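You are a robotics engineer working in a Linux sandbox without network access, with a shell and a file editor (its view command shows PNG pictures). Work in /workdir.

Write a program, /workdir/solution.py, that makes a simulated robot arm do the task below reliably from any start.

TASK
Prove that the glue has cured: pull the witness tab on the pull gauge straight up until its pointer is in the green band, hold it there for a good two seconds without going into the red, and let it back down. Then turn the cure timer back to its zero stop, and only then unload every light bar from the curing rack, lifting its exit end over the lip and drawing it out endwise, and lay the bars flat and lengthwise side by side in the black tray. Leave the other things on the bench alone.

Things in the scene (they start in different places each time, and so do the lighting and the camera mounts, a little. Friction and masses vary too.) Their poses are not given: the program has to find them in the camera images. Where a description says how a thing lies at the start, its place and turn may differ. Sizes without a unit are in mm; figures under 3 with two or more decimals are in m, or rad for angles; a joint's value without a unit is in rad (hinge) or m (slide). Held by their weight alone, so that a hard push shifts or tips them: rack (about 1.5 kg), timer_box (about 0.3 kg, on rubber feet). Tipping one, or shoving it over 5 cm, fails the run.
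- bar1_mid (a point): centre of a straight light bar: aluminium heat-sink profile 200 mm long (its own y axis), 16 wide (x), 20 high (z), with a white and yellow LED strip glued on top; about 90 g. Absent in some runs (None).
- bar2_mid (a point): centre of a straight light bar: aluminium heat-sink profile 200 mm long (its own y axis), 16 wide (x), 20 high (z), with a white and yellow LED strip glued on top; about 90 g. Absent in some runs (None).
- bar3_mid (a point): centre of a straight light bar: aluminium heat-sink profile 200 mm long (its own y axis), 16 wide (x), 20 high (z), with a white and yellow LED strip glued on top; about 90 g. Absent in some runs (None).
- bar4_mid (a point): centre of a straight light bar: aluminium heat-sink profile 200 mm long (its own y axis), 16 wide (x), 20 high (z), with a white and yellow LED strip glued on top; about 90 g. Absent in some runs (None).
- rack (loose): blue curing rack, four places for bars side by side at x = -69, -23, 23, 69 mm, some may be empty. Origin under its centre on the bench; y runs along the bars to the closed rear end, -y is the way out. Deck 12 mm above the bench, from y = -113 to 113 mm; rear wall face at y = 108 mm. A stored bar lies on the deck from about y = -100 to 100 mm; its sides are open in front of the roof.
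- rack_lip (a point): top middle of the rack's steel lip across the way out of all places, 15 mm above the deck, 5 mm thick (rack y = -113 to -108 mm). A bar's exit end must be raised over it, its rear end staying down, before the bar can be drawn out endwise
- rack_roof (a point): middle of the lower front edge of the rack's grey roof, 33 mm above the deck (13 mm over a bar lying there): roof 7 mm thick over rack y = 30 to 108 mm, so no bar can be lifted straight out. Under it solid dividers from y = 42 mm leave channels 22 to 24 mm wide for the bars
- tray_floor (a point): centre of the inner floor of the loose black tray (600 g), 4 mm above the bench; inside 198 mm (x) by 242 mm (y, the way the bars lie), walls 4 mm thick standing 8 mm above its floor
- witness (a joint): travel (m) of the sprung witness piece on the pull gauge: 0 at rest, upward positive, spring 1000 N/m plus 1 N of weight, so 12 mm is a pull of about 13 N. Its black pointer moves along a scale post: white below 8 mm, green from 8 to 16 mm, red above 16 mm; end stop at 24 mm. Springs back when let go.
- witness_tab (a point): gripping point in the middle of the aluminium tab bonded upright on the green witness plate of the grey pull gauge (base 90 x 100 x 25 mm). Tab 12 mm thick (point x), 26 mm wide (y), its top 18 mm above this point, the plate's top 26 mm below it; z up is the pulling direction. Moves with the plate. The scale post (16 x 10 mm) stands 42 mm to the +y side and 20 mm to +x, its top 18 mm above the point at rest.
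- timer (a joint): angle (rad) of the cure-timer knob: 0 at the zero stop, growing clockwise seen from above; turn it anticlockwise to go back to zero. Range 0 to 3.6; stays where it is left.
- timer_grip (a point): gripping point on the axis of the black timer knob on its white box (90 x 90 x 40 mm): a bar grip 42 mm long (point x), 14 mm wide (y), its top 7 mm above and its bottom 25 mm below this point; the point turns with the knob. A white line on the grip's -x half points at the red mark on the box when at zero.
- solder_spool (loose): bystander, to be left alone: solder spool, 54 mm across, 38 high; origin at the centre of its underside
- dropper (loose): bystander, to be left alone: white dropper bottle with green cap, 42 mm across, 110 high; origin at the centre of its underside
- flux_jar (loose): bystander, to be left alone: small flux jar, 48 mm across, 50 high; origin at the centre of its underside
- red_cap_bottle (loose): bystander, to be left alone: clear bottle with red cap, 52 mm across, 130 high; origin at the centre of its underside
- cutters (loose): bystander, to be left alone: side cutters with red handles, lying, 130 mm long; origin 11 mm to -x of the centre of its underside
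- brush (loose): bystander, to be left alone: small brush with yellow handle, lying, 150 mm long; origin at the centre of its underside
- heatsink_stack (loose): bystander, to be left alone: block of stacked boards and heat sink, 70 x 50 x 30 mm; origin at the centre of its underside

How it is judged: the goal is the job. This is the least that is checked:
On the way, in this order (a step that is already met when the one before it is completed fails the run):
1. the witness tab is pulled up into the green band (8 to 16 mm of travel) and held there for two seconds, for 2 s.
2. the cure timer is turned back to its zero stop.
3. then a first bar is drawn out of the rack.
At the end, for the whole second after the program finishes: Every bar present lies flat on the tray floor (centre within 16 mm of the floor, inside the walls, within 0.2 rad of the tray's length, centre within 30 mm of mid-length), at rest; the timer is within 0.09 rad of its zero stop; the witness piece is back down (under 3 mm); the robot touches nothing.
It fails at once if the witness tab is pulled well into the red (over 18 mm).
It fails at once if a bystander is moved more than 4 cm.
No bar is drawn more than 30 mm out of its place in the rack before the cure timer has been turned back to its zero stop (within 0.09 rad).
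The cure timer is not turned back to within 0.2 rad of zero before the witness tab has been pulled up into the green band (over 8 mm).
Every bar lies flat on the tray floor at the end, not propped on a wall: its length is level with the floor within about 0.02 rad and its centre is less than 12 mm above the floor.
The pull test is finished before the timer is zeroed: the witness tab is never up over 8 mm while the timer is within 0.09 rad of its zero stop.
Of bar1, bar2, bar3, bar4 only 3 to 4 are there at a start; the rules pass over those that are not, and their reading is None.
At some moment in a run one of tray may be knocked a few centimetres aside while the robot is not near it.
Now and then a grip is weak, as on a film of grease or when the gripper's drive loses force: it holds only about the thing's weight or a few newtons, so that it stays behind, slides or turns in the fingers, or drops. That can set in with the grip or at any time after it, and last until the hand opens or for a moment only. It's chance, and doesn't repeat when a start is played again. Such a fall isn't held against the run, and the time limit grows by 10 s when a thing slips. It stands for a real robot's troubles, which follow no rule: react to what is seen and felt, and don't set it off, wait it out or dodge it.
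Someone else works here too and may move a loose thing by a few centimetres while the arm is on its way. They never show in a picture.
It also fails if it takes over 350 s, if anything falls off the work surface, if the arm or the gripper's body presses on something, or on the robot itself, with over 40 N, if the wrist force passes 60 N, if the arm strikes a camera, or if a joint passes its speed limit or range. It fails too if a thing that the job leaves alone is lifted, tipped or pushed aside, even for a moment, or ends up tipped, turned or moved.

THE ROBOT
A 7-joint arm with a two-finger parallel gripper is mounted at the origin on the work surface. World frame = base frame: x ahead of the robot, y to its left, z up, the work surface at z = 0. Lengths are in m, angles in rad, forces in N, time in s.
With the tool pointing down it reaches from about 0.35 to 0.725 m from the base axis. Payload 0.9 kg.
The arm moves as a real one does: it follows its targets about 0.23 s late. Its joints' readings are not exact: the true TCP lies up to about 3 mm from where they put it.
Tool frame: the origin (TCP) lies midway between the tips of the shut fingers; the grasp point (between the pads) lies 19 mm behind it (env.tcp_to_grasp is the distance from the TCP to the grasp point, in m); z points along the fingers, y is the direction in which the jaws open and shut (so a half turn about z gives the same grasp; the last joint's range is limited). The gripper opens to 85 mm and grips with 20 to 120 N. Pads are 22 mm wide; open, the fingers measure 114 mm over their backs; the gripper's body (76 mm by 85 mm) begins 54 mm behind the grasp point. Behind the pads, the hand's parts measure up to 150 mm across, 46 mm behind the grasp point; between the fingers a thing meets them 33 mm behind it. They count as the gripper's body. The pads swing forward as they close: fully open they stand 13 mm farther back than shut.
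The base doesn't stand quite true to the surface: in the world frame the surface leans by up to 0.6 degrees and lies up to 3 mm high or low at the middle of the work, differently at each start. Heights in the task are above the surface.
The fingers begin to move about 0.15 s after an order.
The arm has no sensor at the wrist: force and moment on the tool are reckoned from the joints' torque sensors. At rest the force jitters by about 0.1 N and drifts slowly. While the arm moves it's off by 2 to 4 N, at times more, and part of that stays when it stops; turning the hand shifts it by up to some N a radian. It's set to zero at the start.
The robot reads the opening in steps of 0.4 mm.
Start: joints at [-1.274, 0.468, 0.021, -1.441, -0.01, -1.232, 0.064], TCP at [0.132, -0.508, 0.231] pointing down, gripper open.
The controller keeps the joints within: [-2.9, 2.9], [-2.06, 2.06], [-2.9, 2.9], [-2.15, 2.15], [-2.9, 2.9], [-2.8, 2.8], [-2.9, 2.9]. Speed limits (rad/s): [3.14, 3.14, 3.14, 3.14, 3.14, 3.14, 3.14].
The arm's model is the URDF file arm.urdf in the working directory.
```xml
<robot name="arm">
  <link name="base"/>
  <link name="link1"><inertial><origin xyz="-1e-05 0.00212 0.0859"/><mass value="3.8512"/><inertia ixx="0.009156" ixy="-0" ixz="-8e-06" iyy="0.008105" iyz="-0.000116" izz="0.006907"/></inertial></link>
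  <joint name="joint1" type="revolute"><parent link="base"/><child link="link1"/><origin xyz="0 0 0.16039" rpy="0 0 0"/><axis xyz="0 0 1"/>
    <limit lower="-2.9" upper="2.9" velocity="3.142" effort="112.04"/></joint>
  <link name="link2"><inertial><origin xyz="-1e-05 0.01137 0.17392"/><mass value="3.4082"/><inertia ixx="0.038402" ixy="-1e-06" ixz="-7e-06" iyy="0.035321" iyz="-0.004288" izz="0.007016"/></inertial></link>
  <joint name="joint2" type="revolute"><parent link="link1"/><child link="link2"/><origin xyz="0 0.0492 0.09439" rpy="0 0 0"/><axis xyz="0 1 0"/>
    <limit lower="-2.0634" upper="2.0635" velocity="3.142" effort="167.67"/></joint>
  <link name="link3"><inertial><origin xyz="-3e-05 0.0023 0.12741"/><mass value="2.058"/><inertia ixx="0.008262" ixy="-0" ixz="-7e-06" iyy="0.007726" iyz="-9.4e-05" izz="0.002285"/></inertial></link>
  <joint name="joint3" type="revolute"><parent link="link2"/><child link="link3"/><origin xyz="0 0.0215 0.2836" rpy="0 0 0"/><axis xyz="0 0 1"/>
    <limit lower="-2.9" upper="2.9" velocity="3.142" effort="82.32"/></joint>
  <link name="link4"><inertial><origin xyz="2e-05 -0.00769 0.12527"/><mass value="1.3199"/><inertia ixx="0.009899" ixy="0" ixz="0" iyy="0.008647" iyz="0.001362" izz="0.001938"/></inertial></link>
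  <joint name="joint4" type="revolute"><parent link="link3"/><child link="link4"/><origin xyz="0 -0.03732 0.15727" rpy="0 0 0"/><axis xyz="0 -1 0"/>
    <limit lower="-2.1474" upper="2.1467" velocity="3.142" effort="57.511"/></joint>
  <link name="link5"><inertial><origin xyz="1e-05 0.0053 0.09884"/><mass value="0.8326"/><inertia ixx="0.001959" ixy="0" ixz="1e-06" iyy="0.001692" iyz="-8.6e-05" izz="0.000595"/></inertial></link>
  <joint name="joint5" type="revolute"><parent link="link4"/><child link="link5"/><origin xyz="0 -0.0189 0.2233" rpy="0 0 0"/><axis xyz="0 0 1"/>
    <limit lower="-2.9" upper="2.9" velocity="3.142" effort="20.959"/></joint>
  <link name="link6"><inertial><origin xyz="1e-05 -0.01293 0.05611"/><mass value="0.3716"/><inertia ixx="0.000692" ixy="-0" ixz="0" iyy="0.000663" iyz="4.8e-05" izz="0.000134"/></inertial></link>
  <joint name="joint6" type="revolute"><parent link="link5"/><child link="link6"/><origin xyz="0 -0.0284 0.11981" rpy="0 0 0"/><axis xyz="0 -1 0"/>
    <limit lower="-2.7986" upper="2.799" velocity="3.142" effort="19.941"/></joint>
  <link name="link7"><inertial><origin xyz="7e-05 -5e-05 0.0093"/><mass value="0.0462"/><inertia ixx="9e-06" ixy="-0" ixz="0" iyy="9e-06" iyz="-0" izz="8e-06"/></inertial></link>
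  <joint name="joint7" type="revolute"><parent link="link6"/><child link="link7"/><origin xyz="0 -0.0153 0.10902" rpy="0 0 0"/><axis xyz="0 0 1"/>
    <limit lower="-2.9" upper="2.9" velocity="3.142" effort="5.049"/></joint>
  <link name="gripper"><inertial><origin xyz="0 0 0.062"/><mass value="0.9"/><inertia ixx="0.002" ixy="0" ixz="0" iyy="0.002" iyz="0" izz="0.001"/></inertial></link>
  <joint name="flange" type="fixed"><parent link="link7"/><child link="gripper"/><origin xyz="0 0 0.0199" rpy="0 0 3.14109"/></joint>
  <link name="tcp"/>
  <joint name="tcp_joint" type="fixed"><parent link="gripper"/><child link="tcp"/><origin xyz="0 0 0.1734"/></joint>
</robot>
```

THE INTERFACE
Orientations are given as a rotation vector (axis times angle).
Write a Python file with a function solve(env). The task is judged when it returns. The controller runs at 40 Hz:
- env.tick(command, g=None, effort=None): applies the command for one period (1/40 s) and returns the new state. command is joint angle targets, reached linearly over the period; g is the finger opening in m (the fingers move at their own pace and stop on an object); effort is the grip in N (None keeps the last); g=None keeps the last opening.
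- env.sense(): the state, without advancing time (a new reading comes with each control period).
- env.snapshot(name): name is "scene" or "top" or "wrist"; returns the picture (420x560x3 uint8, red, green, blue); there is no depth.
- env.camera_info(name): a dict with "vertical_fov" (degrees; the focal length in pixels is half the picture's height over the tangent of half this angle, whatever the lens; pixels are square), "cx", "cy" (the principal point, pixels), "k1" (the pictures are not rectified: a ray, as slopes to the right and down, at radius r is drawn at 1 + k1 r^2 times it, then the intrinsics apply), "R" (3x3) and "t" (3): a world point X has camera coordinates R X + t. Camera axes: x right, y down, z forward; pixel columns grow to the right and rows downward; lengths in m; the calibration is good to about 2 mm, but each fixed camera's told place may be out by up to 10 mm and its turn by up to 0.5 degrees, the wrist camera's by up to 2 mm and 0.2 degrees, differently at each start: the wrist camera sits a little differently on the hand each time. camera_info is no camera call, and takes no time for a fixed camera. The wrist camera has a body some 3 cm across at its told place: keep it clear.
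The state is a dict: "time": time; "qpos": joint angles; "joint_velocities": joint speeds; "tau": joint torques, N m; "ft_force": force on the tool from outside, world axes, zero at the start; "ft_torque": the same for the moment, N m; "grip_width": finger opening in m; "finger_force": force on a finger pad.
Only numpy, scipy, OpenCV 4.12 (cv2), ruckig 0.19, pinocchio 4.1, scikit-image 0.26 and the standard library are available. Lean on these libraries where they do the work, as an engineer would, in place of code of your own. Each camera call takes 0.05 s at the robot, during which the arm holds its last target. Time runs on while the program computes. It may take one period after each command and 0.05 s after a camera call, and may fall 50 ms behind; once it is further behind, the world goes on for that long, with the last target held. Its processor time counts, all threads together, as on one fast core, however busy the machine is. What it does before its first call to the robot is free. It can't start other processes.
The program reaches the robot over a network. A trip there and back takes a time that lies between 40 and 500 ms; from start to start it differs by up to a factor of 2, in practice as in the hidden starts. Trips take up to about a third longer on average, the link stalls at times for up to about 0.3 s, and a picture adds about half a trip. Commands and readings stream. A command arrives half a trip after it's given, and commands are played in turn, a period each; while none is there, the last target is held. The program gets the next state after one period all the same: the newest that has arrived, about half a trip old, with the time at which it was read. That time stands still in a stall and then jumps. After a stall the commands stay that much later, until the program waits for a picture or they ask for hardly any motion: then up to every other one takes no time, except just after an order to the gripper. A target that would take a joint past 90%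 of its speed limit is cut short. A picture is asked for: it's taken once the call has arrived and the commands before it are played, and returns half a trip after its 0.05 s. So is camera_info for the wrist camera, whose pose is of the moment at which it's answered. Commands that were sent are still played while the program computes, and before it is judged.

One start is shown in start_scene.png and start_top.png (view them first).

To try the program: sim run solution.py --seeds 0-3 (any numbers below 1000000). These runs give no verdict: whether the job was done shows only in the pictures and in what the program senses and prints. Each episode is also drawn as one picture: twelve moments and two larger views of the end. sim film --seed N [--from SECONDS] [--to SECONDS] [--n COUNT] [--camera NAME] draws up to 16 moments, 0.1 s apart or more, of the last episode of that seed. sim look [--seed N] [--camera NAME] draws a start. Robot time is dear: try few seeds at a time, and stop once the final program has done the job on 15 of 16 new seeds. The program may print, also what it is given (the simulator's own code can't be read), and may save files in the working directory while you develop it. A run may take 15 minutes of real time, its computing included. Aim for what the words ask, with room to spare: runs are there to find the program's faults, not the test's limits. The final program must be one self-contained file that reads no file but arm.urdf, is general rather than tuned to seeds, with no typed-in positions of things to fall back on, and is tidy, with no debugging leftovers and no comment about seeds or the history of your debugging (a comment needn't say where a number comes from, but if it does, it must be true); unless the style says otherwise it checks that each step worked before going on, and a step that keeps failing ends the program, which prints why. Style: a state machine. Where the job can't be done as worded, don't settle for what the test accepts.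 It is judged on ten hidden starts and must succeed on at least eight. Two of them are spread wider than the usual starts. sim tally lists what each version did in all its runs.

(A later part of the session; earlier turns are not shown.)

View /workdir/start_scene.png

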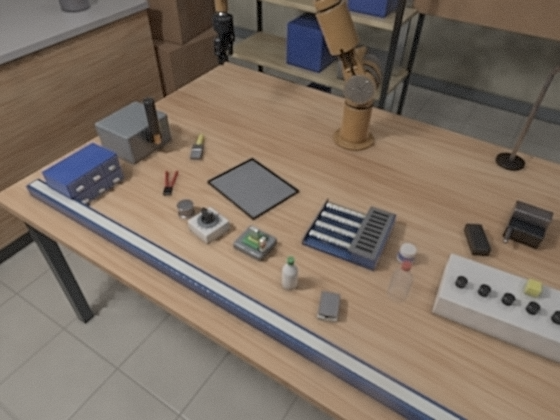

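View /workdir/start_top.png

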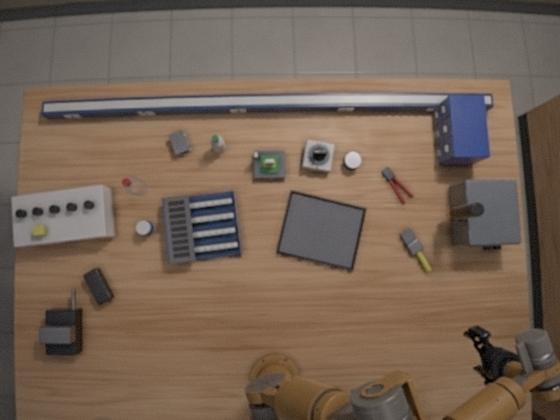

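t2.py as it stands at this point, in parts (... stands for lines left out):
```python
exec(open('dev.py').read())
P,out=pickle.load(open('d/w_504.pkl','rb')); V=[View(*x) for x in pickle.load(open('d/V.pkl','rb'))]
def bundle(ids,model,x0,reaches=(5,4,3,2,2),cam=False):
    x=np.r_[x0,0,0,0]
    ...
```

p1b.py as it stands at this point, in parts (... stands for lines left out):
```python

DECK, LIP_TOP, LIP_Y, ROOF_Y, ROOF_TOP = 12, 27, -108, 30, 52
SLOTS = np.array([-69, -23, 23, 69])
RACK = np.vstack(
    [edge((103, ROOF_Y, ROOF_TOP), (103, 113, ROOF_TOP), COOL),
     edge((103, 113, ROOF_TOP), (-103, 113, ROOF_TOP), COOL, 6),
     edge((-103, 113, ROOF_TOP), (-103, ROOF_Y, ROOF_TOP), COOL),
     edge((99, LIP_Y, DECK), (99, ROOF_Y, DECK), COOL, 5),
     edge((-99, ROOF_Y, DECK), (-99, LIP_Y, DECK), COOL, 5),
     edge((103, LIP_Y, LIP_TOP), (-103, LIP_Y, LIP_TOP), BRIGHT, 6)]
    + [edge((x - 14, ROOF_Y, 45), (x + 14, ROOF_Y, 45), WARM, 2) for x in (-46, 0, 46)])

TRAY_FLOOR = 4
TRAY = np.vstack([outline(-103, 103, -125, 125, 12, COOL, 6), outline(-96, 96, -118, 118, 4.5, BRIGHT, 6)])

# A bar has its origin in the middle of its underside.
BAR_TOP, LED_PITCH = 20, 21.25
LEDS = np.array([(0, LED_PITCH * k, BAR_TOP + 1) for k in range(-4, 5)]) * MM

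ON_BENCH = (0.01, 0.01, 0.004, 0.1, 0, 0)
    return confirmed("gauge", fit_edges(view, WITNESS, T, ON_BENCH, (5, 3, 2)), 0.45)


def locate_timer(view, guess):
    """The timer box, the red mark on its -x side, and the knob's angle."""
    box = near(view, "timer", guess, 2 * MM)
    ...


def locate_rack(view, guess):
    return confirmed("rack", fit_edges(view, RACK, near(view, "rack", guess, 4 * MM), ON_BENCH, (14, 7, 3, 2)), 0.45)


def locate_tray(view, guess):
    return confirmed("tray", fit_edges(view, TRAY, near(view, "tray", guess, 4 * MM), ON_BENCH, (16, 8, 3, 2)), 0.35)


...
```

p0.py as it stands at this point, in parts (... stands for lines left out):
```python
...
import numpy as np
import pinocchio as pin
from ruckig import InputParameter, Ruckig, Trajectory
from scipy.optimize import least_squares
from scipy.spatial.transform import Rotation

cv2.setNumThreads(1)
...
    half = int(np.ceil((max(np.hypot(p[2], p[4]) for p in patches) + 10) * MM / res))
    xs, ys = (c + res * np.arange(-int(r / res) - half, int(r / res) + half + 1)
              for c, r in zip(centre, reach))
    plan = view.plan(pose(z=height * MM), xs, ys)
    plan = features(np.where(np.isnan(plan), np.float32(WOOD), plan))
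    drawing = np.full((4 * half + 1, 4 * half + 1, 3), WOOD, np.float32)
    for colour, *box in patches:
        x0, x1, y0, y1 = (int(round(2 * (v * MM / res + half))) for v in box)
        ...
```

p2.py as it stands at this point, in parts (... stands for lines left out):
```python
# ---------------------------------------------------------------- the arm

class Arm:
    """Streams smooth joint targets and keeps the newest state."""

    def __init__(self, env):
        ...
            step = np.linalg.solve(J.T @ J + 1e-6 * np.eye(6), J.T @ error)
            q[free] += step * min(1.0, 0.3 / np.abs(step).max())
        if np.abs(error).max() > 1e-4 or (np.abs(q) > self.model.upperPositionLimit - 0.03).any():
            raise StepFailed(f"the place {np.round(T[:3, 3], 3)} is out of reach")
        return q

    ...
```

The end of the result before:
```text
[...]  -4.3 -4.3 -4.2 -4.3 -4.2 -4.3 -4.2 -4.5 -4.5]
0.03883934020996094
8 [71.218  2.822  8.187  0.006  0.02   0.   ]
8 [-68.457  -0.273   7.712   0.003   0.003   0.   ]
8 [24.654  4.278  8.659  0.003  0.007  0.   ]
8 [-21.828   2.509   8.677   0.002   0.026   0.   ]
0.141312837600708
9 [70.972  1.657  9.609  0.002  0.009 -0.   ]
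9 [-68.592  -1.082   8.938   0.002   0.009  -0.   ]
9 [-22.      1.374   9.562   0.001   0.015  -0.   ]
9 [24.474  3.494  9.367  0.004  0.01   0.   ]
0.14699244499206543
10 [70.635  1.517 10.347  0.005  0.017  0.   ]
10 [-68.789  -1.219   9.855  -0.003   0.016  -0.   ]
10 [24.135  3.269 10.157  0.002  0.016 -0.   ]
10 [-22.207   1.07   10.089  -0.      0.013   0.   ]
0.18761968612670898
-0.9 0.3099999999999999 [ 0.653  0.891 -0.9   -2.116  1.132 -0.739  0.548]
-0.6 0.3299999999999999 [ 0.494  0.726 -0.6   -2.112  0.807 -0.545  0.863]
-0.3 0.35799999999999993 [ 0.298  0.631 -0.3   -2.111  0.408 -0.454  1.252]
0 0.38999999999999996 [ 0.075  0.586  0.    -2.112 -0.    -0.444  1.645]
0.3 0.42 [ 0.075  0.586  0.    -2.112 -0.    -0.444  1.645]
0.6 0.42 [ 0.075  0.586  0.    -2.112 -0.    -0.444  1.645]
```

```bash
cd /workdir; cat > t2.py <<'E'
exec(open('dev.py').read())
P,out=pickle.load(open('d/w_504.pkl','rb')); V=[View(*x) for x in pickle.load(open('d/V.pkl','rb'))]
def bundle(ids,model,x0,reaches=(8,6,4,3,2,2)):
    x=np.array(x0,float)
    for r in reaches:
        obs=[find_edges(V[i],model(x),r) for i in ids]
        f=lambda x:np.concatenate([((V[i].project(model(x)[:,:3])-o[0])*o[1]).sum(1)[o[2]>.07] for i,o in zip(ids,obs)])
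        x=least_squares(f,x,loss='cauchy',f_scale=.2*r,bounds=(x-2,x+2),max_nfev=30).x
    print(x,np.median(np.abs(f(x))),(np.abs(f(x))<1).mean()); return x,[draw(V[i],[(pose(),model(x))],2) for i in ids]
def e(a,b,c,n=20):
    a,b=np.array(a,float),np.array(b,float); return edge(a,b,c,np.linalg.norm(b-a)/(n+.5))
def rack(x):
    w,d,yr,yl=x[4:8]
    return placed(pose(x[0]*MM,x[1]*MM,x[2]*MM,x[3],x[8]*.01,x[9]*.01),np.vstack([e((w,30,52),(w,113,52),COOL),e((w,yr,52),(-w,yr,52),COOL),e((-w,113,52),(-w,30,52),COOL),
     e((d,-108,12),(d,30,12),COOL),e((-d,30,12),(-d,-108,12),COOL),e((103,yl,27),(-103,yl,27),BRIGHT)]+[e((x - 14, ROOF_Y, 45), (x + 14, ROOF_Y, 45), WARM, 7) for x in (-46, 0, 46)]))
x,a=bundle([8,9,10,0],rack,[497.5,190,1,-.126,103,103,113,-108,0,0])
grid(a,2)
R=pose(x[0]*MM,x[1]*MM,x[2]*MM,x[3])
# triangulate LEDs
S=[led_spots(V[i]) for i in (8,9,10)]; W=[V[i].on_plane(s,.033) for i,s in zip((8,9,10),S)]
o=[]
for k,p in enumerate(W[0]):
    m=[(i,s[np.argmin(np.linalg.norm(w-p,axis=1))]) for i,s,w in zip((8,9,10),S,W) if np.linalg.norm(w-p,axis=1).min()<.005]
    if len(m)==3: o.append(apply(np.linalg.inv(R),least_squares(lambda X:np.concatenate([V[i].project(X)-u for i,u in m]),p).x)*1e3)
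o=np.array(o);print(o[np.lexsort((o[:,1],(o[:,0]/46-.5).round()))])
E
python t2.py
```

View /workdir/m.png

```text
[ 498.294  190.677    1.45    -0.119  102.636  102.054  113.092 -108.829    0.469    1.157] 0.2823170647305965 0.8944444444444445
[[-69.52  -86.433  35.39 ]
 [-69.613 -65.473  35.027]
 [-69.715 -44.397  34.652]
 [-69.775 -23.285  34.334]
 [-69.727  -2.321  34.434]
 [-69.552  19.033  34.731]
 [-23.639 -84.45   35.651]
 [-23.719 -63.457  34.69 ]
 [-23.715 -42.284  34.204]
 [-23.727 -21.065  33.486]
 [-23.581  21.716  33.513]
 [ 22.249 -82.693  35.215]
 [ 22.401 -61.549  33.587]
 [ 22.52  -40.293  32.317]
 [ 22.651 -18.851  32.309]
 [ 22.848   2.631  31.773]
 [ 22.746  23.445  33.701]
 [ 68.432 -84.801  34.326]
 [ 69.506 -63.648  30.619]
 [ 69.592 -42.093  30.745]
 [ 69.596 -20.748  31.302]
 [ 69.596   0.529  31.975]
 [ 69.336  21.491  33.445]]
[ WARN:0@4.536] global loadsave.cpp:1063 imwrite_ Unsupported depth image for selected encoder is fallbacked to CV_8U.
```

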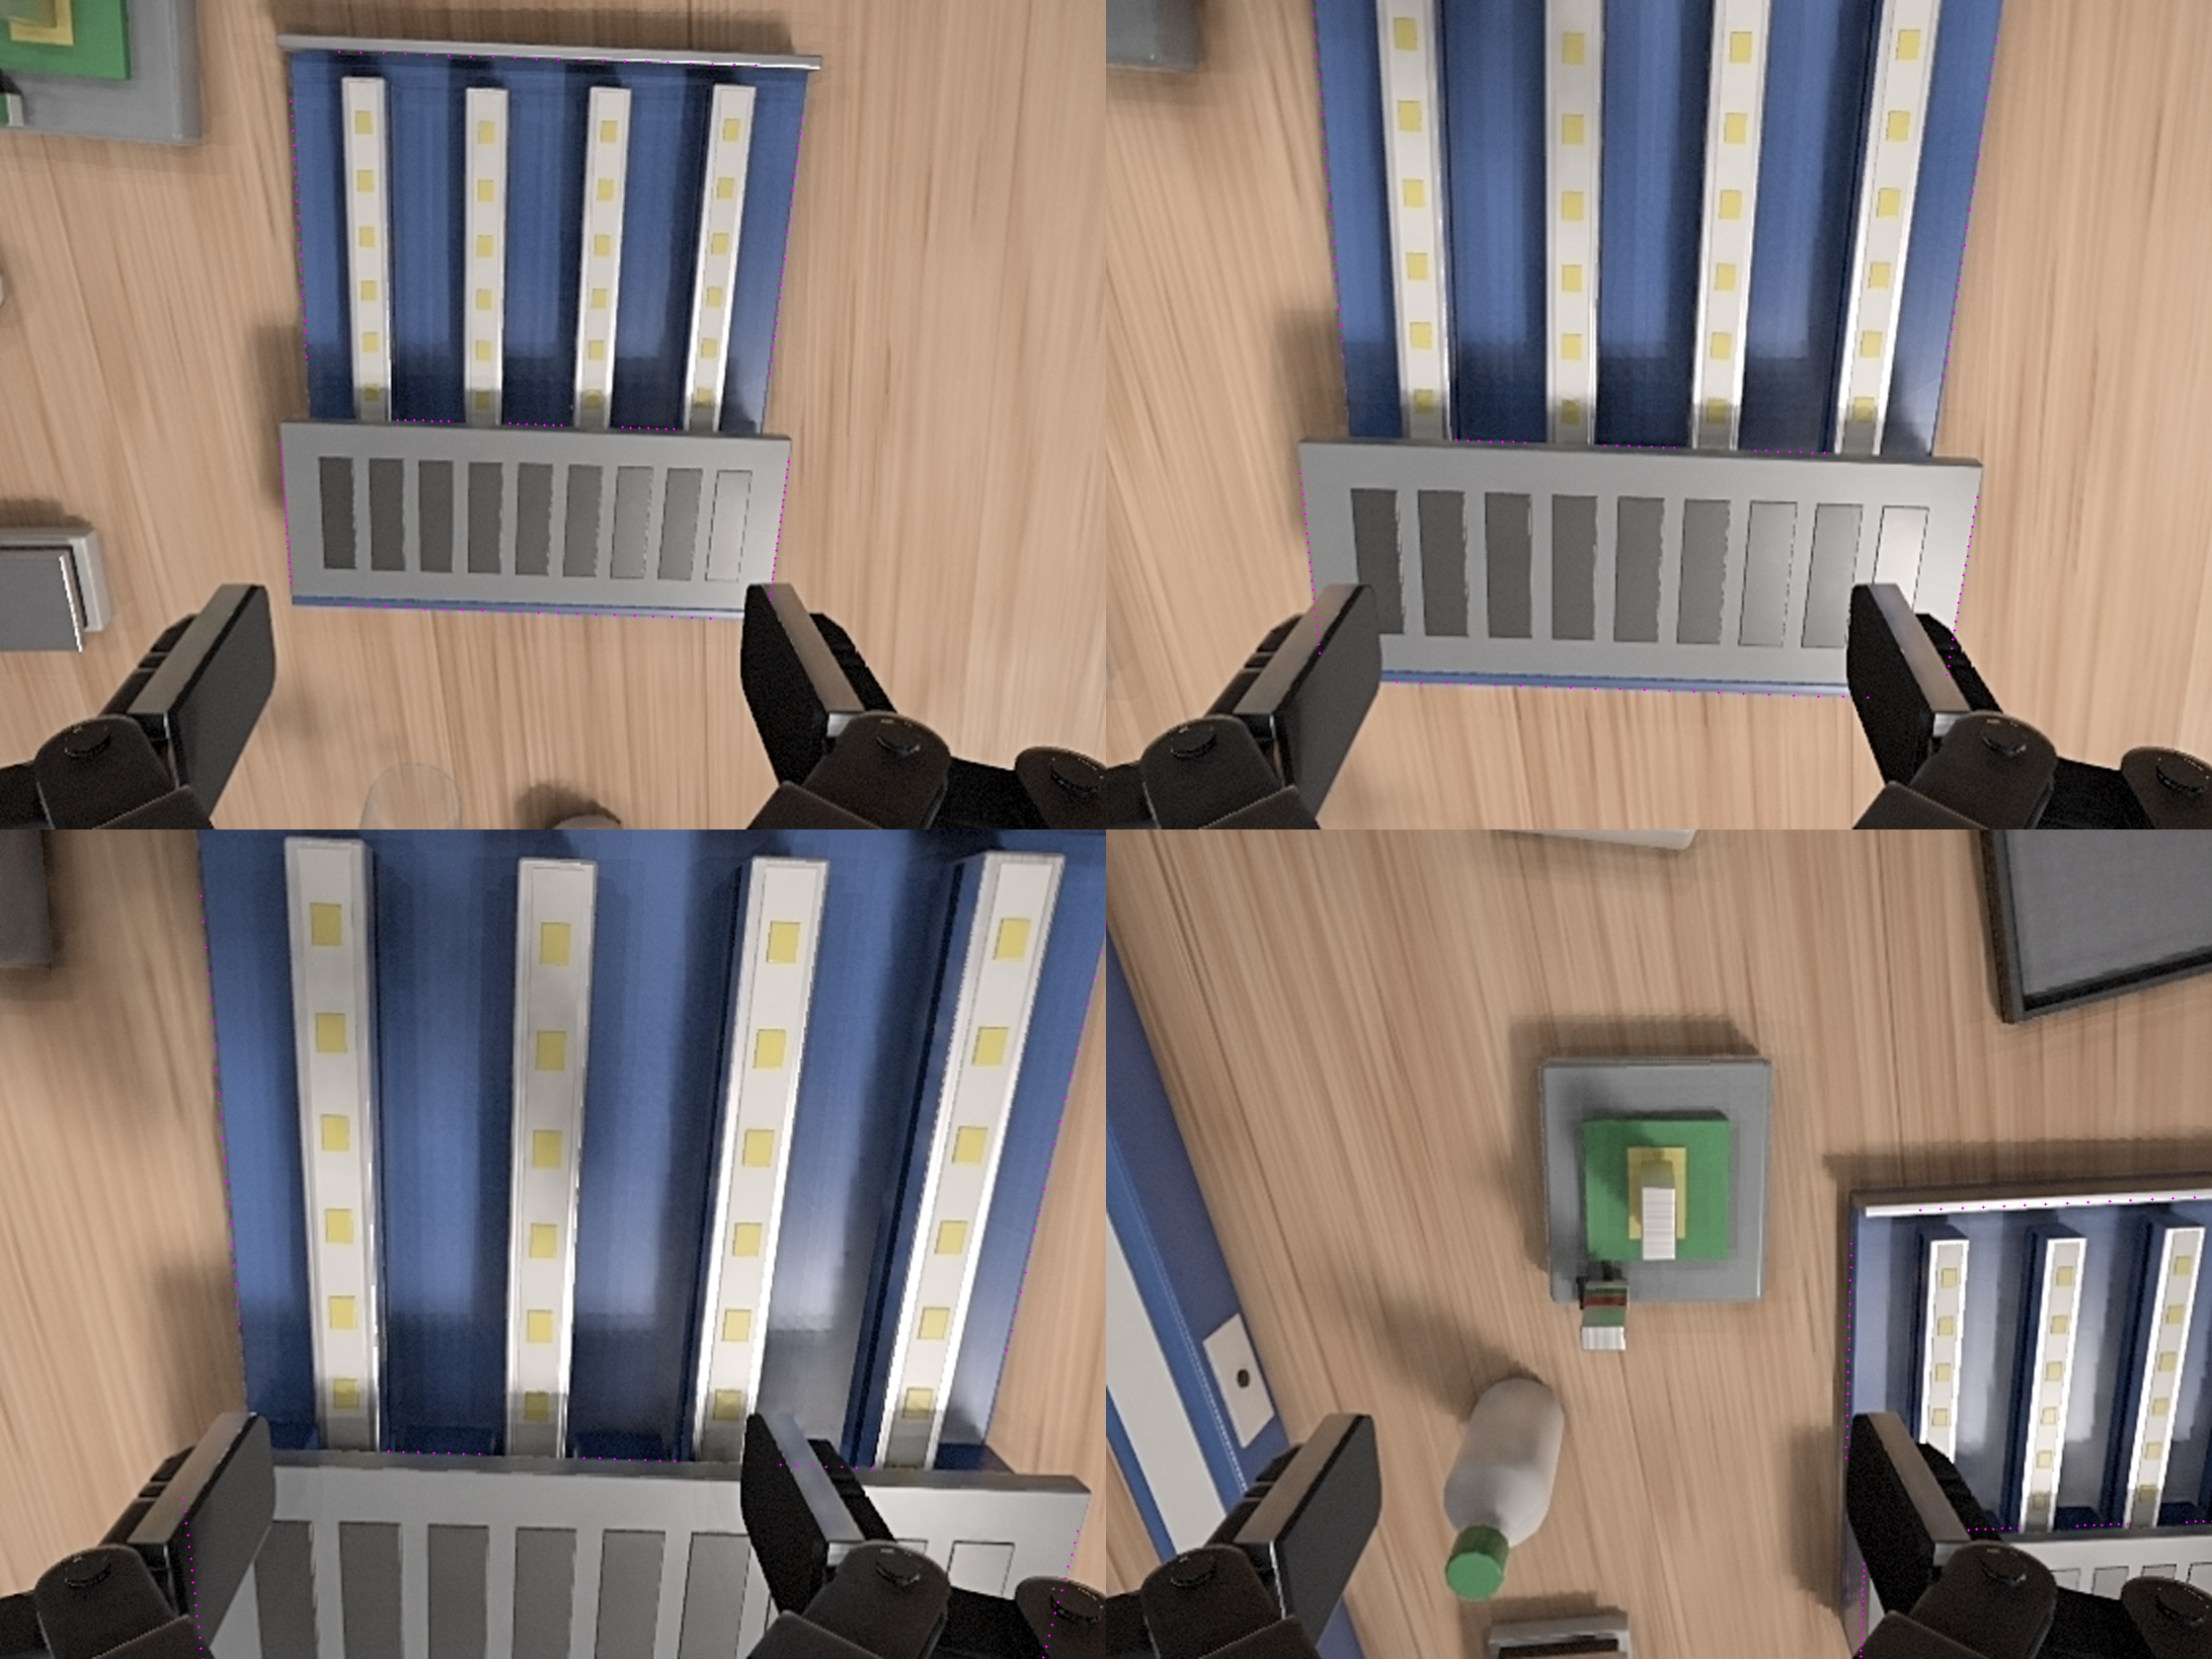

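```bash
cd /workdir; python - <<'E'
s=open('p1b.py').read()
a=s.index('RACK = '); b=s.index('TRAY_FLOOR')
s=s[:a]+'''RACK = np.vstack(
    [edge((102.5, ROOF_Y, ROOF_TOP), (102.5, 113, ROOF_TOP), COOL),
     edge((102.5, 113, ROOF_TOP), (-102.5, 113, ROOF_TOP), COOL, 6),
     edge((-102.5, 113, ROOF_TOP), (-102.5, ROOF_Y, ROOF_TOP), COOL),
     edge((102.2, LIP_Y, DECK), (102.2, ROOF_Y, DECK), COOL, 5),
     edge((-102.2, ROOF_Y, DECK), (-102.2, LIP_Y, DECK), COOL, 5),
     edge((102, LIP_Y - 0.6, LIP_TOP), (-102, LIP_Y - 0.6, LIP_TOP), BRIGHT, 6)]
    + [edge((x - 14, ROOF_Y, 45), (x + 14, ROOF_Y, 45), WARM, 2) for x in (-46, 0, 46)])

'''+s[b:]
s=s.replace("20, 21.25","20, 21.1").replace("BAR_TOP + 1)","BAR_TOP + 1.8)")
s=s.replace('''    return confirmed("rack", fit_edges(view, RACK, near(view, "rack", guess, 4 * MM), ON_BENCH, (14, 7, 3, 2)), 0.45)''',
'''    T, _ = fit_edges(view, RACK, near(view, "rack", guess, 4 * MM), ON_BENCH, (18, 10, 6))
    return confirmed("rack", fit_edges(view, RACK, T, ON_BENCH, (6, 3, 2)), 0.45)''')
s=s.replace('''    return confirmed("tray", fit_edges(view, TRAY, near(view, "tray", guess, 4 * MM), ON_BENCH, (16, 8, 3, 2)), 0.35)''',
'''    T, _ = fit_edges(view, TRAY, near(view, "tray", guess, 4 * MM), ON_BENCH, (24, 12, 6))
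    return confirmed("tray", fit_edges(view, TRAY, T, ON_BENCH, (6, 3, 2)), 0.35)''')
open('p1b.py','w').write(s)
s=open('p0.py').read()
s=s.replace('''    plan = view.plan(pose(z=height * MM), xs, ys)
    plan = features(np.where(np.isnan(plan), np.float32(WOOD), plan))
''','''    plan = features(view.plan(pose(z=height * MM), xs, ys))
    plan = np.where(np.isnan(plan), np.nanmean(plan, (0, 1)), plan)
''')
open('p0.py','w').write(s)
E
cat > p2.py <<'E'

# ---------------------------------------------------------------- the arm

SHOULDER = np.array([0.0, 0.0, 0.255])
TCP_TO_WRIST = 0.302
JOINT_SPEEDS = np.array([0.9, 0.8, 1.0, 1.0, 1.2, 1.2, 1.8])


class Arm:
    """Streams smooth joint targets and keeps the newest state."""

    def __init__(self, env):
        self.env = env
        self.model = pin.buildModelFromUrdf("arm.urdf")
        self.data = self.model.createData()
        self.tcp = self.model.getFrameId("tcp")
        self.state = env.sense()
        self.q = np.array(self.state["qpos"])
        self.opening, self.effort = 0.085, 40.0
        self.lens = self.mount = None

    def fk(self, q):
        pin.framesForwardKinematics(self.model, self.data, np.asarray(q))
        return self.data.oMf[self.tcp].homogeneous.copy()

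    @property
    def target(self):
        return self.fk(self.q)

    @property
    def actual(self):
        return self.fk(self.state["qpos"])

    def ik(self, T, q):
        """Joint angles near q. Close to the base the elbow swivels aside, to fold tighter."""
        q, free = q.copy(), [0, 1, 3, 4, 5, 6]
        stretch = np.linalg.norm(T[:3, 3] - TCP_TO_WRIST * T[:3, 2] - SHOULDER)
        q[2] = -min(1.2, 0.085 * np.logaddexp(0, (0.405 - stretch) / 0.008))
        for _ in range(100):
            now = self.fk(q)
            error = np.r_[T[:3, 3] - now[:3, 3], pin.log3(T[:3, :3] @ now[:3, :3].T)]
            if np.abs(error).max() < 1e-6:
                break
            J = pin.computeFrameJacobian(self.model, self.data, q, self.tcp, pin.LOCAL_WORLD_ALIGNED)[:, free]
            step = np.linalg.solve(J.T @ J + 1e-6 * np.eye(6), J.T @ error)
            q[free] += step * min(1.0, 0.3 / np.abs(step).max())
        if np.abs(error).max() > 1e-4 or (np.abs(q) > self.model.upperPositionLimit - 0.02).any():
            raise StepFailed(f"the place {np.round(T[:3, 3], 3)} is out of reach")
        return q

    def tick(self):
        self.state = self.env.tick(self.q, self.opening, self.effort)

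    def wait(self, seconds):
        for _ in range(round(seconds / DT)):
            self.tick()

    def until(self, condition, readings, timeout=3.0):
        """Holds still until the condition is met by that many fresh readings in a row."""
        run, stamp = 0, self.state["time"]
        for _ in range(round(timeout / DT)):
            self.tick()
            if self.state["time"] != stamp:
                stamp = self.state["time"]
                run = run + 1 if condition(self.state) else 0
                if run >= readings:
                    return True
        return False

    def settle(self):
        self.wait(0.3)
        self.until(lambda s: np.abs(s["joint_velocities"]).max() < 0.015
                   and np.abs(s["qpos"] - self.q).max() < 0.004, 3, 2.0)

    def force(self):
        """The force on the tool, averaged at rest."""
        readings = []
        for _ in range(6):
            self.tick()
            readings.append(self.state["ft_force"])
        return np.mean(readings, axis=0)

    def swing(self, T):
        """Free move in joint space to a pose that points roughly down."""
        bearing = np.arctan2(T[1, 3], T[0, 3])
        start = self.q
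        goal = self.ik(T, np.array([bearing, 0.5, 0, -1.4, 0, -1.2, wrap(bearing - yaw_of(T))]))
        for s in profile((np.abs(goal - start) / JOINT_SPEEDS).max()):
            self.q = start + s * (goal - start)
            self.tick()

    def follow(self, path, duration, guard=None, holding=None):
        """Follows path(0..1). Backs off if the force changes by more than guard,
        and stops if the fingers shut further than on a thing of width holding."""
        knots, joints = np.linspace(0, 1, 41), [self.q]
        for s in knots[1:]:
            joints.append(self.ik(path(s), joints[-1]))
        duration = max(duration, (np.abs(np.gradient(joints, knots, axis=0)) / JOINT_SPEEDS).max())
        spline = CubicSpline(knots, joints)
        before, sent = np.array(self.state["ft_force"]), [self.q]
        for s in profile(duration):
            self.q = spline(s)
            sent.append(self.q)
            self.tick()
            if holding and self.state["grip_width"] < holding / 2:
                self.brake(sent)
                raise StepFailed("the fingers lost their hold")
            if guard and np.linalg.norm(self.state["ft_force"] - before) > guard:
                self.back_off(sent)
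                raise StepFailed("the hand met something in its way")

    def brake(self, sent):
        step = sent[-1] - sent[-2]
        for share in np.linspace(0.85, 0, 7):
            self.q = self.q + share * step
            self.tick()

    def back_off(self, sent):
        """Retraces the last targets to a little before the place where the force was felt."""
        felt = np.argmin(np.linalg.norm(np.array(sent) - self.state["qpos"], axis=1))
        for self.q in sent[max(felt - 8, 0):][::-2]:
            self.tick()

    def line(self, T, speed=0.2, turning=0.8, **checks):
        start = self.target
        angle = Rotation.from_matrix(relative(start, T)[:3, :3]).magnitude()
        duration = max(np.linalg.norm(T[:3, 3] - start[:3, 3]) / speed, angle / turning)
        self.follow(lambda s: blend(start, T, s), duration, **checks)

    def rise_to(self, z):
        T = self.target
        if T[2, 3] < z - MM:
            self.line(shifted(T, (z - T[2, 3]) * UP))

    def open(self, width, wait=True):
        self.opening = width
        if wait and not self.until(lambda s: s["grip_width"] > width - 0.002, 2):
            raise StepFailed("the fingers do not open")

    def grip(self, width, effort):
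        """Shuts the fingers on a thing that should be this wide."""
        self.opening, self.effort = 0.0, effort
        self.until(lambda s: s["grip_width"] < width + 0.003, 12)
        if abs(self.state["grip_width"] - width) > 0.003:
            raise StepFailed(f"the fingers stopped at {self.state['grip_width'] / MM:.0f} mm")

    def calibrate(self):
        """Finds the wrist camera's true seat on the hand from its view of the open pads."""
        self.wait(0.1)
        self.lens = self.env.camera_info("wrist")
        self.tick()
        mount = relative(self.actual, told_pose(self.lens))
        view = View(self.env.snapshot("wrist"), self.lens, mount)
        pads, share = fit_edges(view, PADS, pose(), (0.003, 0.003, 0.003, 0, 0, 0))
        self.mount = relative(pads, mount) if share > 0.6 and np.abs(pads[:3, 3]).max() < 0.004 else mount

    def look(self):
        """A wrist picture taken at rest."""
        self.settle()
        image = self.env.snapshot("wrist")
        self.tick()
        return View(image, self.lens, self.actual @ self.mount)

E
sed -i 's/^from scipy.optimize/from scipy.interpolate import CubicSpline\nfrom scipy.optimize/' p0.py
cat > p3.py <<'E'

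# ---------------------------------------------------------------- the job

CLEAR = 0.16          # TCP height that passes over everything on the bench
CARRY = 0.09          # height of a carried bar's underside, above the timer and the gauge
BAR_WIDTH = 0.016
PULL = 0.012          # the middle of the green band
LANES = np.array([63, 21, -21, -63]) * MM
LANE_ROOM = 0.036     # bar spacing that leaves room for a finger
MOST_FAILURES = 5


def within_reach(point, inner=0.40, outer=0.70):
    radius = np.hypot(*point[:2])
    return np.r_[point[:2] * np.clip(radius, inner, outer) / radius, point[2]]


def bar_ends(bar):
    return apply(bar, [(0, -0.1, 0), (0, 0.1, 0)])


def in_slot(rack, bar):
    """Whether the bar's rear end is under the roof, or too near it to be lifted."""
    local = relative(rack, bar)
    x, y, z = bar_ends(local)[1] / MM
    return abs(x) < 100 and ROOF_Y - 10 < y < 125 and z < DECK + 15 and abs(yaw_of(local)) < 0.5


def stored(rack, bar):
    """Whether the bar lies on the deck behind the lip."""
    return in_slot(rack, bar) and bar_ends(relative(rack, bar))[0, 1] > (LIP_Y - 2) * MM


def well_laid(tray, bar):
    local = relative(tray, bar)
    return bool((np.abs(bar_ends(local)[:, :2]) < (0.0925, 0.1215)).all()
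                and abs(wrap(yaw_of(local), np.pi)) < 0.12 and local[2, 3] < (TRAY_FLOOR + 6) * MM)


def drawn_pose(x, rear_y):
    """A bar in the rack frame: rear end just off the deck, underside 6 mm over the lip."""
    rear_z = (DECK + 1.5) * MM
    slope = np.arctan2((LIP_TOP + 6) * MM - rear_z, rear_y - LIP_Y * MM)
    return pose(x, rear_y, rear_z, roll=-slope) @ pose(y=-0.1)


class Job:
    """The state machine: each state is a method that returns the next state."""

    def __init__(self, env):
        self.env, self.arm = env, Arm(env)
        self.gauge = self.timer = self.rack = self.tray = None
        self.total = 0          # bars in the rack at the start
        self.laid = []          # bars put down so far, in the tray frame
        self.bar = None         # the bar being fetched
        self.held = None        # its pose in the tool frame
        self.spots = None       # where its LEDs show in the wrist picture
        self.lost_at = None     # where a bar last left the hand unplanned

    def run(self):
        # Where to start over after a failure, if not in the same state.
        fallback = {self.grasp_bar: self.choose_bar, self.draw_bar: self.find_stray,
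                    self.carry_bar: self.find_stray, self.lay_bar: self.find_stray}
        failures, state = Counter(), self.survey
        while state:
            try:
                state = state()
            except StepFailed as why:
                step = (state.__name__, len(self.laid))
                failures[step] += 1
                self.say(f"{state.__name__} failed: {why}")
                self.let_go()
                if failures[step] >= MOST_FAILURES:
                    self.say(f"giving up: {state.__name__} keeps failing ({why})")
                    return
                state = fallback.get(state, state)
        self.say("job done")

    def say(self, text):
        print(f"{self.arm.state['time']:6.1f} s  {text}")

    def let_go(self):
        """Frees the hand and takes it straight up."""
        arm = self.arm
        if self.held is not None:
            self.lost_at, self.held = arm.actual[:3, 3], None
        try:
            arm.settle()
            if arm.opening == 0:
                arm.open(max(0.03, arm.state["grip_width"] + 0.012))
            arm.rise_to(0.12)
        except StepFailed as why:
            self.say(f"could not back away: {why}")

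    def look_from(self, point, yaw):
        self.arm.rise_to(min(CLEAR, point[2]) - 0.04)
        self.arm.swing(hand(within_reach(point), yaw))
        return self.arm.look()

    def from_above(self, name):
        """A thing's rough pose from the top camera."""
        view = View(self.env.snapshot("top"), self.env.camera_info("top"))
        return self.rough(view, name)

    def rough(self, view, name):
        T, score = search(view, name, (0.52, 0.0), (0.28, 0.48))
        if score < 0.55:
            raise StepFailed(f"the {name} is not in the top picture")
        return T

    def survey(self):
        self.arm.calibrate()
        view = View(self.env.snapshot("top"), self.env.camera_info("top"))
        self.gauge, self.timer, self.rack, self.tray = (
            self.rough(view, name) for name in ("gauge", "timer", "rack", "tray"))
        return self.pull_test

    def hover(self, place, measure):
        """Goes to place() and measures again from there, until the two agree."""
        for _ in range(4):
            aim = place()
            self.arm.line(aim, guard=20)
            measure(self.arm.look())
            if np.linalg.norm(place()[:3, 3] - aim[:3, 3]) < 0.004:
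                return
        raise StepFailed("the measurements do not agree")

    # ------------------------------------------------------------ pull test

    def pull_test(self):
        arm = self.arm

        def measure(view):
            self.gauge = locate_gauge(view, self.gauge)

        def over(height):
            return hand(apply(self.gauge, (0, 0, height * MM)), yaw_of(self.gauge) - np.pi / 2)

        def travel():
            view = arm.look()
            guess = shifted(self.gauge, (arm.actual[2, 3] - rest_height) * UP)
            plate, share = fit_edges(view, PLATE, guess, (0.0005, 0.0005, 0.01, 0, 0, 0), (20, 10, 4, 2))
            if share < 0.3:
                raise StepFailed("the witness plate is not recognised")
            return plate[2, 3] - self.gauge[2, 3]

        arm.open(0.045, wait=False)
        measure(self.look_from(shifted(self.gauge, CLEAR * UP)[:3, 3], yaw_of(self.gauge) - np.pi / 2))
        self.hover(lambda: over(TAB_TOP + 20), measure)
        arm.line(over(TAB_TOP - 30), 0.06, guard=12)
        arm.settle()
        arm.grip(0.012, 40)
        rest_height = arm.actual[2, 3]
        zero, unloaded = travel(), arm.force()

        arm.line(shifted(arm.target, PULL * UP), 0.012)
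        for hold in (0.0, 2.6):
            arm.wait(hold)
            seen, pull = travel() - zero, (unloaded - arm.force())[2]
            if not (0.0095 < seen < 0.015 and pull > 7):
                raise StepFailed(f"the tab is at {seen / MM:.1f} mm and pulls with {pull:.1f} N")
        self.say(f"witness held at {seen / MM:.1f} mm, {pull:.1f} N")

        arm.line(shifted(arm.target, (0.001 - seen) * UP), 0.01, guard=22)
        arm.settle()
        arm.open(0.045)
        arm.rise_to(0.12)
        return self.zero_timer

    # ------------------------------------------------------------ timer

    def zero_timer(self):
        arm, angle = self.arm, None

        def measure(view):
            nonlocal angle
            self.timer, angle = locate_timer(view, self.timer)

        def over(height):
            return hand(apply(self.timer, (0, 0, height * MM)), yaw + wrap(yaw_of(self.timer) - angle - yaw, np.pi))

        arm.open(0.05, wait=False)
        measure(self.look_from(shifted(self.timer, CLEAR * UP)[:3, 3], yaw_of(arm.target)))
        for _ in range(4):
            if angle < 0.04:
                self.say(f"timer at {angle:.3f} rad")
                arm.rise_to(CLEAR)
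                return self.choose_bar
            # Turning anticlockwise lowers joint 7: of the grips half a turn apart, take the one
            # that centres the stroke in the joint's range.
            bearing = np.arctan2(self.timer[1, 3], self.timer[0, 3])
            joint7 = wrap(bearing - (yaw_of(self.timer) - angle / 2), np.pi) + angle / 2
            joint7 -= np.pi * (joint7 > 2.65)
            yaw = bearing - joint7
            arm.swing(hand(arm.target[:3, 3], yaw))
            self.hover(lambda: over(KNOB_TOP + 20), measure)
            arm.line(over(KNOB_TOP - 24), 0.06, guard=12)
            arm.settle()
            arm.grip(0.014, 40)
            start, stroke = arm.target, min(angle + 0.02, arm.q[6] + 2.8)
            self.say(f"turning the timer back from {angle:.2f} rad")
            arm.follow(lambda s: start @ pose(yaw=-s * stroke), stroke / 0.7, guard=25)
            arm.settle()
            arm.open(0.05)
            arm.rise_to(0.125)
            measure(arm.look())
        raise StepFailed(f"the timer still stands at {angle:.2f} rad")

    # ------------------------------------------------------------ bars

    def choose_bar(self):
        """Looks over the rack and picks the next bar."""
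        self.arm.open(0.032, wait=False)
        view = self.look_from(apply(self.rack, (0, -0.015, 0.18)), yaw_of(self.rack) - np.pi / 2)
        self.rack = locate_rack(view, self.rack)
        bars = [bar for bar in find_bars(view, self.rack) if in_slot(self.rack, bar)]
        if not self.total and len(bars) < 3:
            raise StepFailed(f"only {len(bars)} bars are seen in the rack")
        self.total = max(self.total, len(bars))
        if not bars:
            return self.inspect
        self.bar = max(bars, key=lambda bar: np.hypot(*bar[:2, 3]))
        return self.grasp_bar

    def grasp_bar(self):
        arm = self.arm

        def measure(view):
            bars = find_bars(view, self.rack, self.bar[2, 3] + BAR_TOP * MM)
            shifts = [np.linalg.norm(bar[:3, 3] - self.bar[:3, 3]) for bar in bars]
            if not bars or min(shifts) > 0.007:
                raise StepFailed("the bar is not where it was seen")
            self.bar = bars[np.argmin(shifts)]
            if stored(self.rack, self.bar):
                local = relative(self.rack, self.bar)
                self.bar = self.rack @ pose(*local[:2, 3], DECK * MM, yaw_of(local))

        def over(height):
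            # In the middle, for balance, but never close to the roof.
            middle = relative(self.rack, self.bar)[1, 3]
            along = min(0.0, -0.004 - middle) if in_slot(self.rack, self.bar) else 0.0
            return self.bar @ hand((0, along, height * MM), -np.pi / 2)

        arm.open(0.032, wait=False)
        arm.line(over(55), guard=20)
        measure(arm.look())
        arm.line(over(5), 0.06, guard=12)
        arm.settle()
        arm.grip(BAR_WIDTH, 30)
        view = arm.look()
        self.held = relative(arm.actual, self.bar)
        self.held[1, 3] = 0.0
        self.spots = self.own_spots(view)
        if len(self.spots) < 3:
            self.held = None
            raise StepFailed("the bar is not in the fingers as planned")
        return self.draw_bar if in_slot(self.rack, self.bar) else self.carry_bar

    def own_spots(self, view, tolerance=9):
        """The LED spots that lie where the held bar's should."""
        spots = led_spots(view)
        expected = view.project(apply(self.arm.actual @ self.held, LEDS))
        return spots[cdist(spots, expected).min(1) < tolerance]

    def unmoved(self, view):
        """Whether the held bar's LEDs show where they did when it was gripped."""
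        spots = led_spots(view)
        if not len(spots):
            return False
        shifts = cdist(self.spots, spots).min(1)
        return np.sum(shifts < 4) >= 3 and shifts[np.argmin(self.spots[:, 1])] < 4

    def move_bar(self, T, speed, **checks):
        self.arm.line(T @ np.linalg.inv(self.held), speed, holding=BAR_WIDTH, **checks)

    def draw_bar(self):
        """Raises the exit end over the lip and draws the bar out from under the roof."""
        arm, to_tool = self.arm, np.linalg.inv(self.held)
        x, first, _ = bar_ends(relative(self.rack, self.bar))[1]
        x = SLOTS[np.argmin(np.abs(SLOTS * MM - x))] * MM
        last = min(first, (ROOF_Y - 18) * MM)
        self.move_bar(self.rack @ drawn_pose(x, first), 0.03, turning=0.15, guard=12)
        if not self.unmoved(arm.look()):
            raise StepFailed("the bar's end did not come up with the hand")
        arm.follow(lambda s: self.rack @ drawn_pose(x, first + s * (last - first)) @ to_tool,
                   (first - last) / 0.06, guard=12, holding=BAR_WIDTH)
        if not self.unmoved(arm.look()):
            raise StepFailed("the bar slid in the fingers")
        return self.carry_bar

    def free_lane(self):
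        """The place across the tray for the next bar."""
        taken = [bar_ends(bar)[:, 0] for bar in self.laid]

        def room(x):
            return min((max(ends.min() - x, x - ends.max()) for ends in taken), default=1.0)

        lanes = LANES * np.sign(self.tray[:2, 0] @ self.tray[:2, 3])
        for x in [*lanes, *np.linspace(lanes[0], lanes[-1], 43) * 1.1]:
            if room(x) >= LANE_ROOM:
                return x
        return max(np.linspace(-0.075, 0.075, 76), key=room)

    def note_tray(self, view):
        """Updates the tray's pose and the list of bars in it; returns all bars seen lying."""
        self.tray = locate_tray(view, self.tray)
        lying = [bar for bar in find_bars(view, self.rack) if bar[2, 3] < 0.05]
        seen = [relative(self.tray, bar) for bar in lying]
        for i, known in enumerate(self.laid):
            self.laid[i] = next((bar for bar in seen if np.linalg.norm((bar - known)[:2, 3]) < 0.02), known)
        return lying

    def in_tray(self, x, y, z):
        """A bar pose in the tray, turned as little as possible from the held bar's."""
        bar = self.arm.target @ self.held
        return self.tray @ pose(x, y, z, 0.0 if bar[:3, 1] @ self.tray[:3, 1] > 0 else np.pi)

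    def carry_bar(self):
        arm = self.arm
        bar = arm.target @ self.held
        self.move_bar(pose(*bar[:2, 3], CARRY, yaw_of(bar)), 0.12, guard=15)
        self.move_bar(self.in_tray(self.free_lane(), -0.012, CARRY), 0.25, guard=20)
        return self.lay_bar

    def lay_bar(self):
        arm = self.arm
        view = arm.look()
        self.note_tray(view)
        if not self.unmoved(view):
            self.remeasure_held(view)
        lane = self.free_lane()
        self.move_bar(self.in_tray(lane, 0, 0.045), 0.12, guard=15)
        self.move_bar(self.in_tray(lane, 0, (TRAY_FLOOR + 1) * MM), 0.05, guard=12)
        arm.settle()
        self.laid.append(relative(self.tray, arm.target @ self.held))
        self.held = None
        arm.open(0.026)
        self.say(f"bar {len(self.laid)} of {self.total} is in the tray")
        arm.rise_to(0.12)
        return self.choose_bar

    def remeasure_held(self, view):
        bar = self.arm.actual @ self.held
        found = [T for T in find_bars(view, bar, bar[2, 3] + BAR_TOP * MM)
                 if abs(relative(bar, T)[0, 3]) < 0.004 and T[2, 3] > 0.05]
        if found:
            self.held = relative(self.arm.actual, found[0])
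        self.say("the bar has moved in the fingers")

    def find_stray(self):
        return self.choose_bar

    def inspect(self):
        view = self.look_from(apply(self.tray, (0, -0.01, 0.2)), yaw_of(self.tray) - np.pi / 2)
        bars = self.note_tray(view)
        good = sum(well_laid(self.tray, bar) for bar in bars)
        self.say(f"{good} of {self.total} bars lie well in the tray")
        return None


def solve(env):
    Job(env).run()
E
sed -i 's/^import cv2/from collections import Counter\n\nimport cv2/; s/^from scipy.spatial.transform/from scipy.spatial.distance import cdist\nfrom scipy.spatial.transform/' p0.py
cat > dbg.py <<'E'

# ---- development instrumentation
import pickle, os, sys
np.set_printoptions(precision=3,suppress=True,linewidth=160)
def p6(T): return np.r_[T[:3,3]*1e3,Rotation.from_matrix(T[:3,:3]).as_euler('ZXY')]
LOG={'views':[],'states':[],'text':[]}
def L(*a): LOG['text'].append(f"{LOG['states'][-1]['time'] if LOG['states'] else 0:6.1f} "+' '.join(str(x) for x in a))
def _wrap(owner,name,after):
    f=owner[name] if isinstance(owner,dict) else getattr(owner,name)
    def g(*a,**k):
        r=f(*a,**k); after(r,*a,**k); return r
    g.__name__=name
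    owner.__setitem__(name,g) if isinstance(owner,dict) else setattr(owner,name,g)
_wrap(Arm,'tick',lambda r,a:LOG['states'].append(dict(a.state,cmd=a.q,g=a.opening)))
def _v(v,a):
    LOG['views'].append((v.image.astype(np.uint8),a.lens,v.frame,a.state['time'])); L('view',len(LOG['views'])-1,sys._getframe(2).f_code.co_name,'F',a.state['ft_force'],'w',a.state['grip_width'],'ff',round(a.state['finger_force'],1))
_wrap(Arm,'look',_v)
_wrap(Arm,'calibrate',lambda r,a:L('mount',p6(a.mount)))
_wrap(globals(),'confirmed',lambda r,n,fit,l:L(' ',n,p6(r),round(fit[1],2)))
_wrap(globals(),'locate_timer',lambda r,*a:L('  angle',r[1]))
_wrap(globals(),'find_bars',lambda r,v,rack,*a:[L('   bar',p6(relative(rack,b)),'z',round(b[2,3]*1e3,1)) for b in r])
_wrap(Job,'say',lambda r,j,t:L('SAY',t))
_f=Arm.follow
def _follow(a,path,d,**k):
    n=len(LOG['states']); f0=a.state['ft_force']
    try: _f(a,path,d,**k)
    finally:
        F=np.array([s['ft_force'] for s in LOG['states'][n:]]+[f0])-f0; L('move',p6(a.target)[:3].round(),'guard',k.get('guard'),'max dF',np.linalg.norm(F,axis=1).max().round(1))
Arm.follow=_follow
_solve=solve
def solve(env):
    try: _solve(env)
    finally:
        name=f"d/run_{np.random.default_rng().integers(1e6)}"; print(name)
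        pickle.dump(LOG,open(name+'.pkl','wb')); open(name+'.txt','w').write('\n'.join(LOG['text'])+'\n')
E
cat > build.sh <<'E'
cat p0.py p1a.py p1b.py p2.py p3.py > solution.py; cat solution.py dbg.py > devsol.py
E
sh build.sh; time sim run devsol.py --seeds 0; cat $(ls -t d/run*.txt | head -1)
```

```text
seed 0: ran (72.12 s, 0.71 s of it while the program computed)
  peaks (forces smoothed over 0.04 s; joint_speed as a share of its limit): {'wrist_N': 11.83, 'joint_speed': 0.35}; upsets: ['tray knocked at 48.3 s']
  printed:
      13.3 s  pull_test failed: the tab is at 7.9 mm and pulls with 13.8 N
      26.9 s  pull_test failed: the tab is at 8.0 mm and pulls with 14.0 N
      40.5 s  pull_test failed: the tab is at 7.2 mm and pulls with 13.2 N
      54.0 s  pull_test failed: the tab is at 8.1 mm and pulls with 18.8 N
      67.4 s  pull_test failed: the tab is at 6.8 mm and pulls with 12.3 N
      70.6 s  giving up: pull_test keeps failing (the tab is at 6.8 mm and pulls with 12.3 N)
    d/run_159019
seed 0 drawn, picture: /workdir/pics/film_15_0.png
1 run
   0.2 mount [  83.058    6.035 -142.474    1.57    -0.322   -0.001]
   4.4 view 0 look_from F [ 0.512 -0.591 -1.961] w 0.045200000000000004 ff 0.0
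   4.4   gauge [665.749  46.737  -0.903  -0.159   0.      0.   ] 0.76
   5.0 move [666.  47.  95.] guard 20 max dF 3.0
   6.0 view 1 hover F [ 1.408 -0.599 -0.784] w 0.045200000000000004 ff 0.0
   6.0   gauge [665.327  45.644   0.053  -0.158   0.      0.   ] 0.75
   7.1 move [665.  46.  46.] guard 12 max dF 2.4
   9.1 view 2 travel F [-0.085  1.018  4.436] w 0.011600000000000001 ff 46.5
  10.5 move [665.  46.  58.] guard None max dF 14.1
  13.1 view 3 travel F [ 8.753  0.456 -9.161] w 0.011600000000000001 ff 44.3
  13.3 SAY pull_test failed: the tab is at 7.9 mm and pulls with 13.8 N
  16.5 move [665.  46. 120.] guard None max dF 2.8
  17.9 view 4 look_from F [-0.829 -0.438 -2.983] w 0.0448 ff 0.0
  17.9   gauge [665.882  46.218  -0.836  -0.161   0.      0.   ] 0.75
  18.3 move [666.  46.  95.] guard 20 max dF 5.3
  19.3 view 5 hover F [ 1.216  0.03  -0.717] w 0.0448 ff 0.0
  19.3   gauge [665.326  45.59    0.144  -0.16    0.      0.   ] 0.72
  20.5 move [665.  46.  46.] guard 12 max dF 2.2
  22.6 view 6 travel F [-2.602  1.256  5.049] w 0.011600000000000001 ff 46.4
  24.1 move [665.  46.  58.] guard None max dF 18.3
  26.7 view 7 travel F [ 8.591 -0.486 -9.066] w 0.011600000000000001 ff 44.0
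  26.9 SAY pull_test failed: the tab is at 8.0 mm and pulls with 14.0 N
  30.1 move [665.  46. 120.] guard None max dF 2.4
  31.5 view 8 look_from F [ 1.714 -0.452 -1.444] w 0.0448 ff 0.0
  31.5   gauge [665.884  46.378  -1.557  -0.164   0.      0.   ] 0.74
  31.8 move [666.  46.  94.] guard 20 max dF 0.6
  33.1 view 9 hover F [-0.851 -0.342  1.971] w 0.0448 ff 0.0
  33.1   gauge [665.413  45.902  -0.37   -0.166   0.      0.   ] 0.72
  34.2 move [665.  46.  46.] guard 12 max dF 4.1
  36.2 view 10 travel F [-0.548  2.19   4.5  ] w 0.011600000000000001 ff 46.5
  37.7 move [665.  46.  58.] guard None max dF 13.3
  40.3 view 11 travel F [ 9.139  3.84  -8.844] w 0.011600000000000001 ff 44.6
  40.5 SAY pull_test failed: the tab is at 7.2 mm and pulls with 13.2 N
  43.7 move [665.  46. 120.] guard None max dF 2.9
  45.1 view 12 look_from F [ 1.089 -1.292 -1.952] w 0.0448 ff 0.0
  45.1   gauge [665.84   46.64   -2.342  -0.161   0.      0.   ] 0.73
  45.6 move [666.  47.  94.] guard 20 max dF 3.5
  46.7 view 13 hover F [ 0.453 -0.77  -0.371] w 0.0448 ff 0.0
  46.7   gauge [665.398  45.451   0.648  -0.162   0.      0.   ] 0.79
  47.8 move [665.  45.  47.] guard 12 max dF 2.6
  49.8 view 14 travel F [-3.901  1.848  8.409] w 0.011600000000000001 ff 46.2
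  51.3 move [665.  45.  59.] guard None max dF 18.6
  53.9 view 15 travel F [  9.195  -0.071 -10.382] w 0.011600000000000001 ff 43.5
  54.0 SAY pull_test failed: the tab is at 8.1 mm and pulls with 18.8 N
  57.3 move [665.  45. 120.] guard None max dF 2.3
  58.6 view 16 look_from F [ 1.03   0.245 -0.529] w 0.0448 ff 0.0
  58.6   gauge [665.886  46.391  -1.719  -0.164   0.      0.   ] 0.74
  59.1 move [666.  46.  94.] guard 20 max dF 2.5
  60.0 view 17 hover F [ 2.169 -0.783 -0.961] w 0.0448 ff 0.0
  60.0   gauge [665.358  45.803  -0.322  -0.161   0.      0.   ] 0.74
  61.1 move [665.  46.  46.] guard 12 max dF 2.8
  63.1 view 18 travel F [-1.436  3.614  3.614] w 0.011600000000000001 ff 46.6
  64.6 move [665.  46.  58.] guard None max dF 13.5
  67.2 view 19 travel F [ 9.227  3.399 -8.646] w 0.011600000000000001 ff 44.7
  67.4 SAY pull_test failed: the tab is at 6.8 mm and pulls with 12.3 N
  70.6 move [665.  46. 120.] guard None max dF 2.9
  70.6 SAY giving up: pull_test keeps failing (the tab is at 6.8 mm and pulls with 12.3 N)

real	3m25.961s
user	0m0.061s
sys	0m0.025s
```

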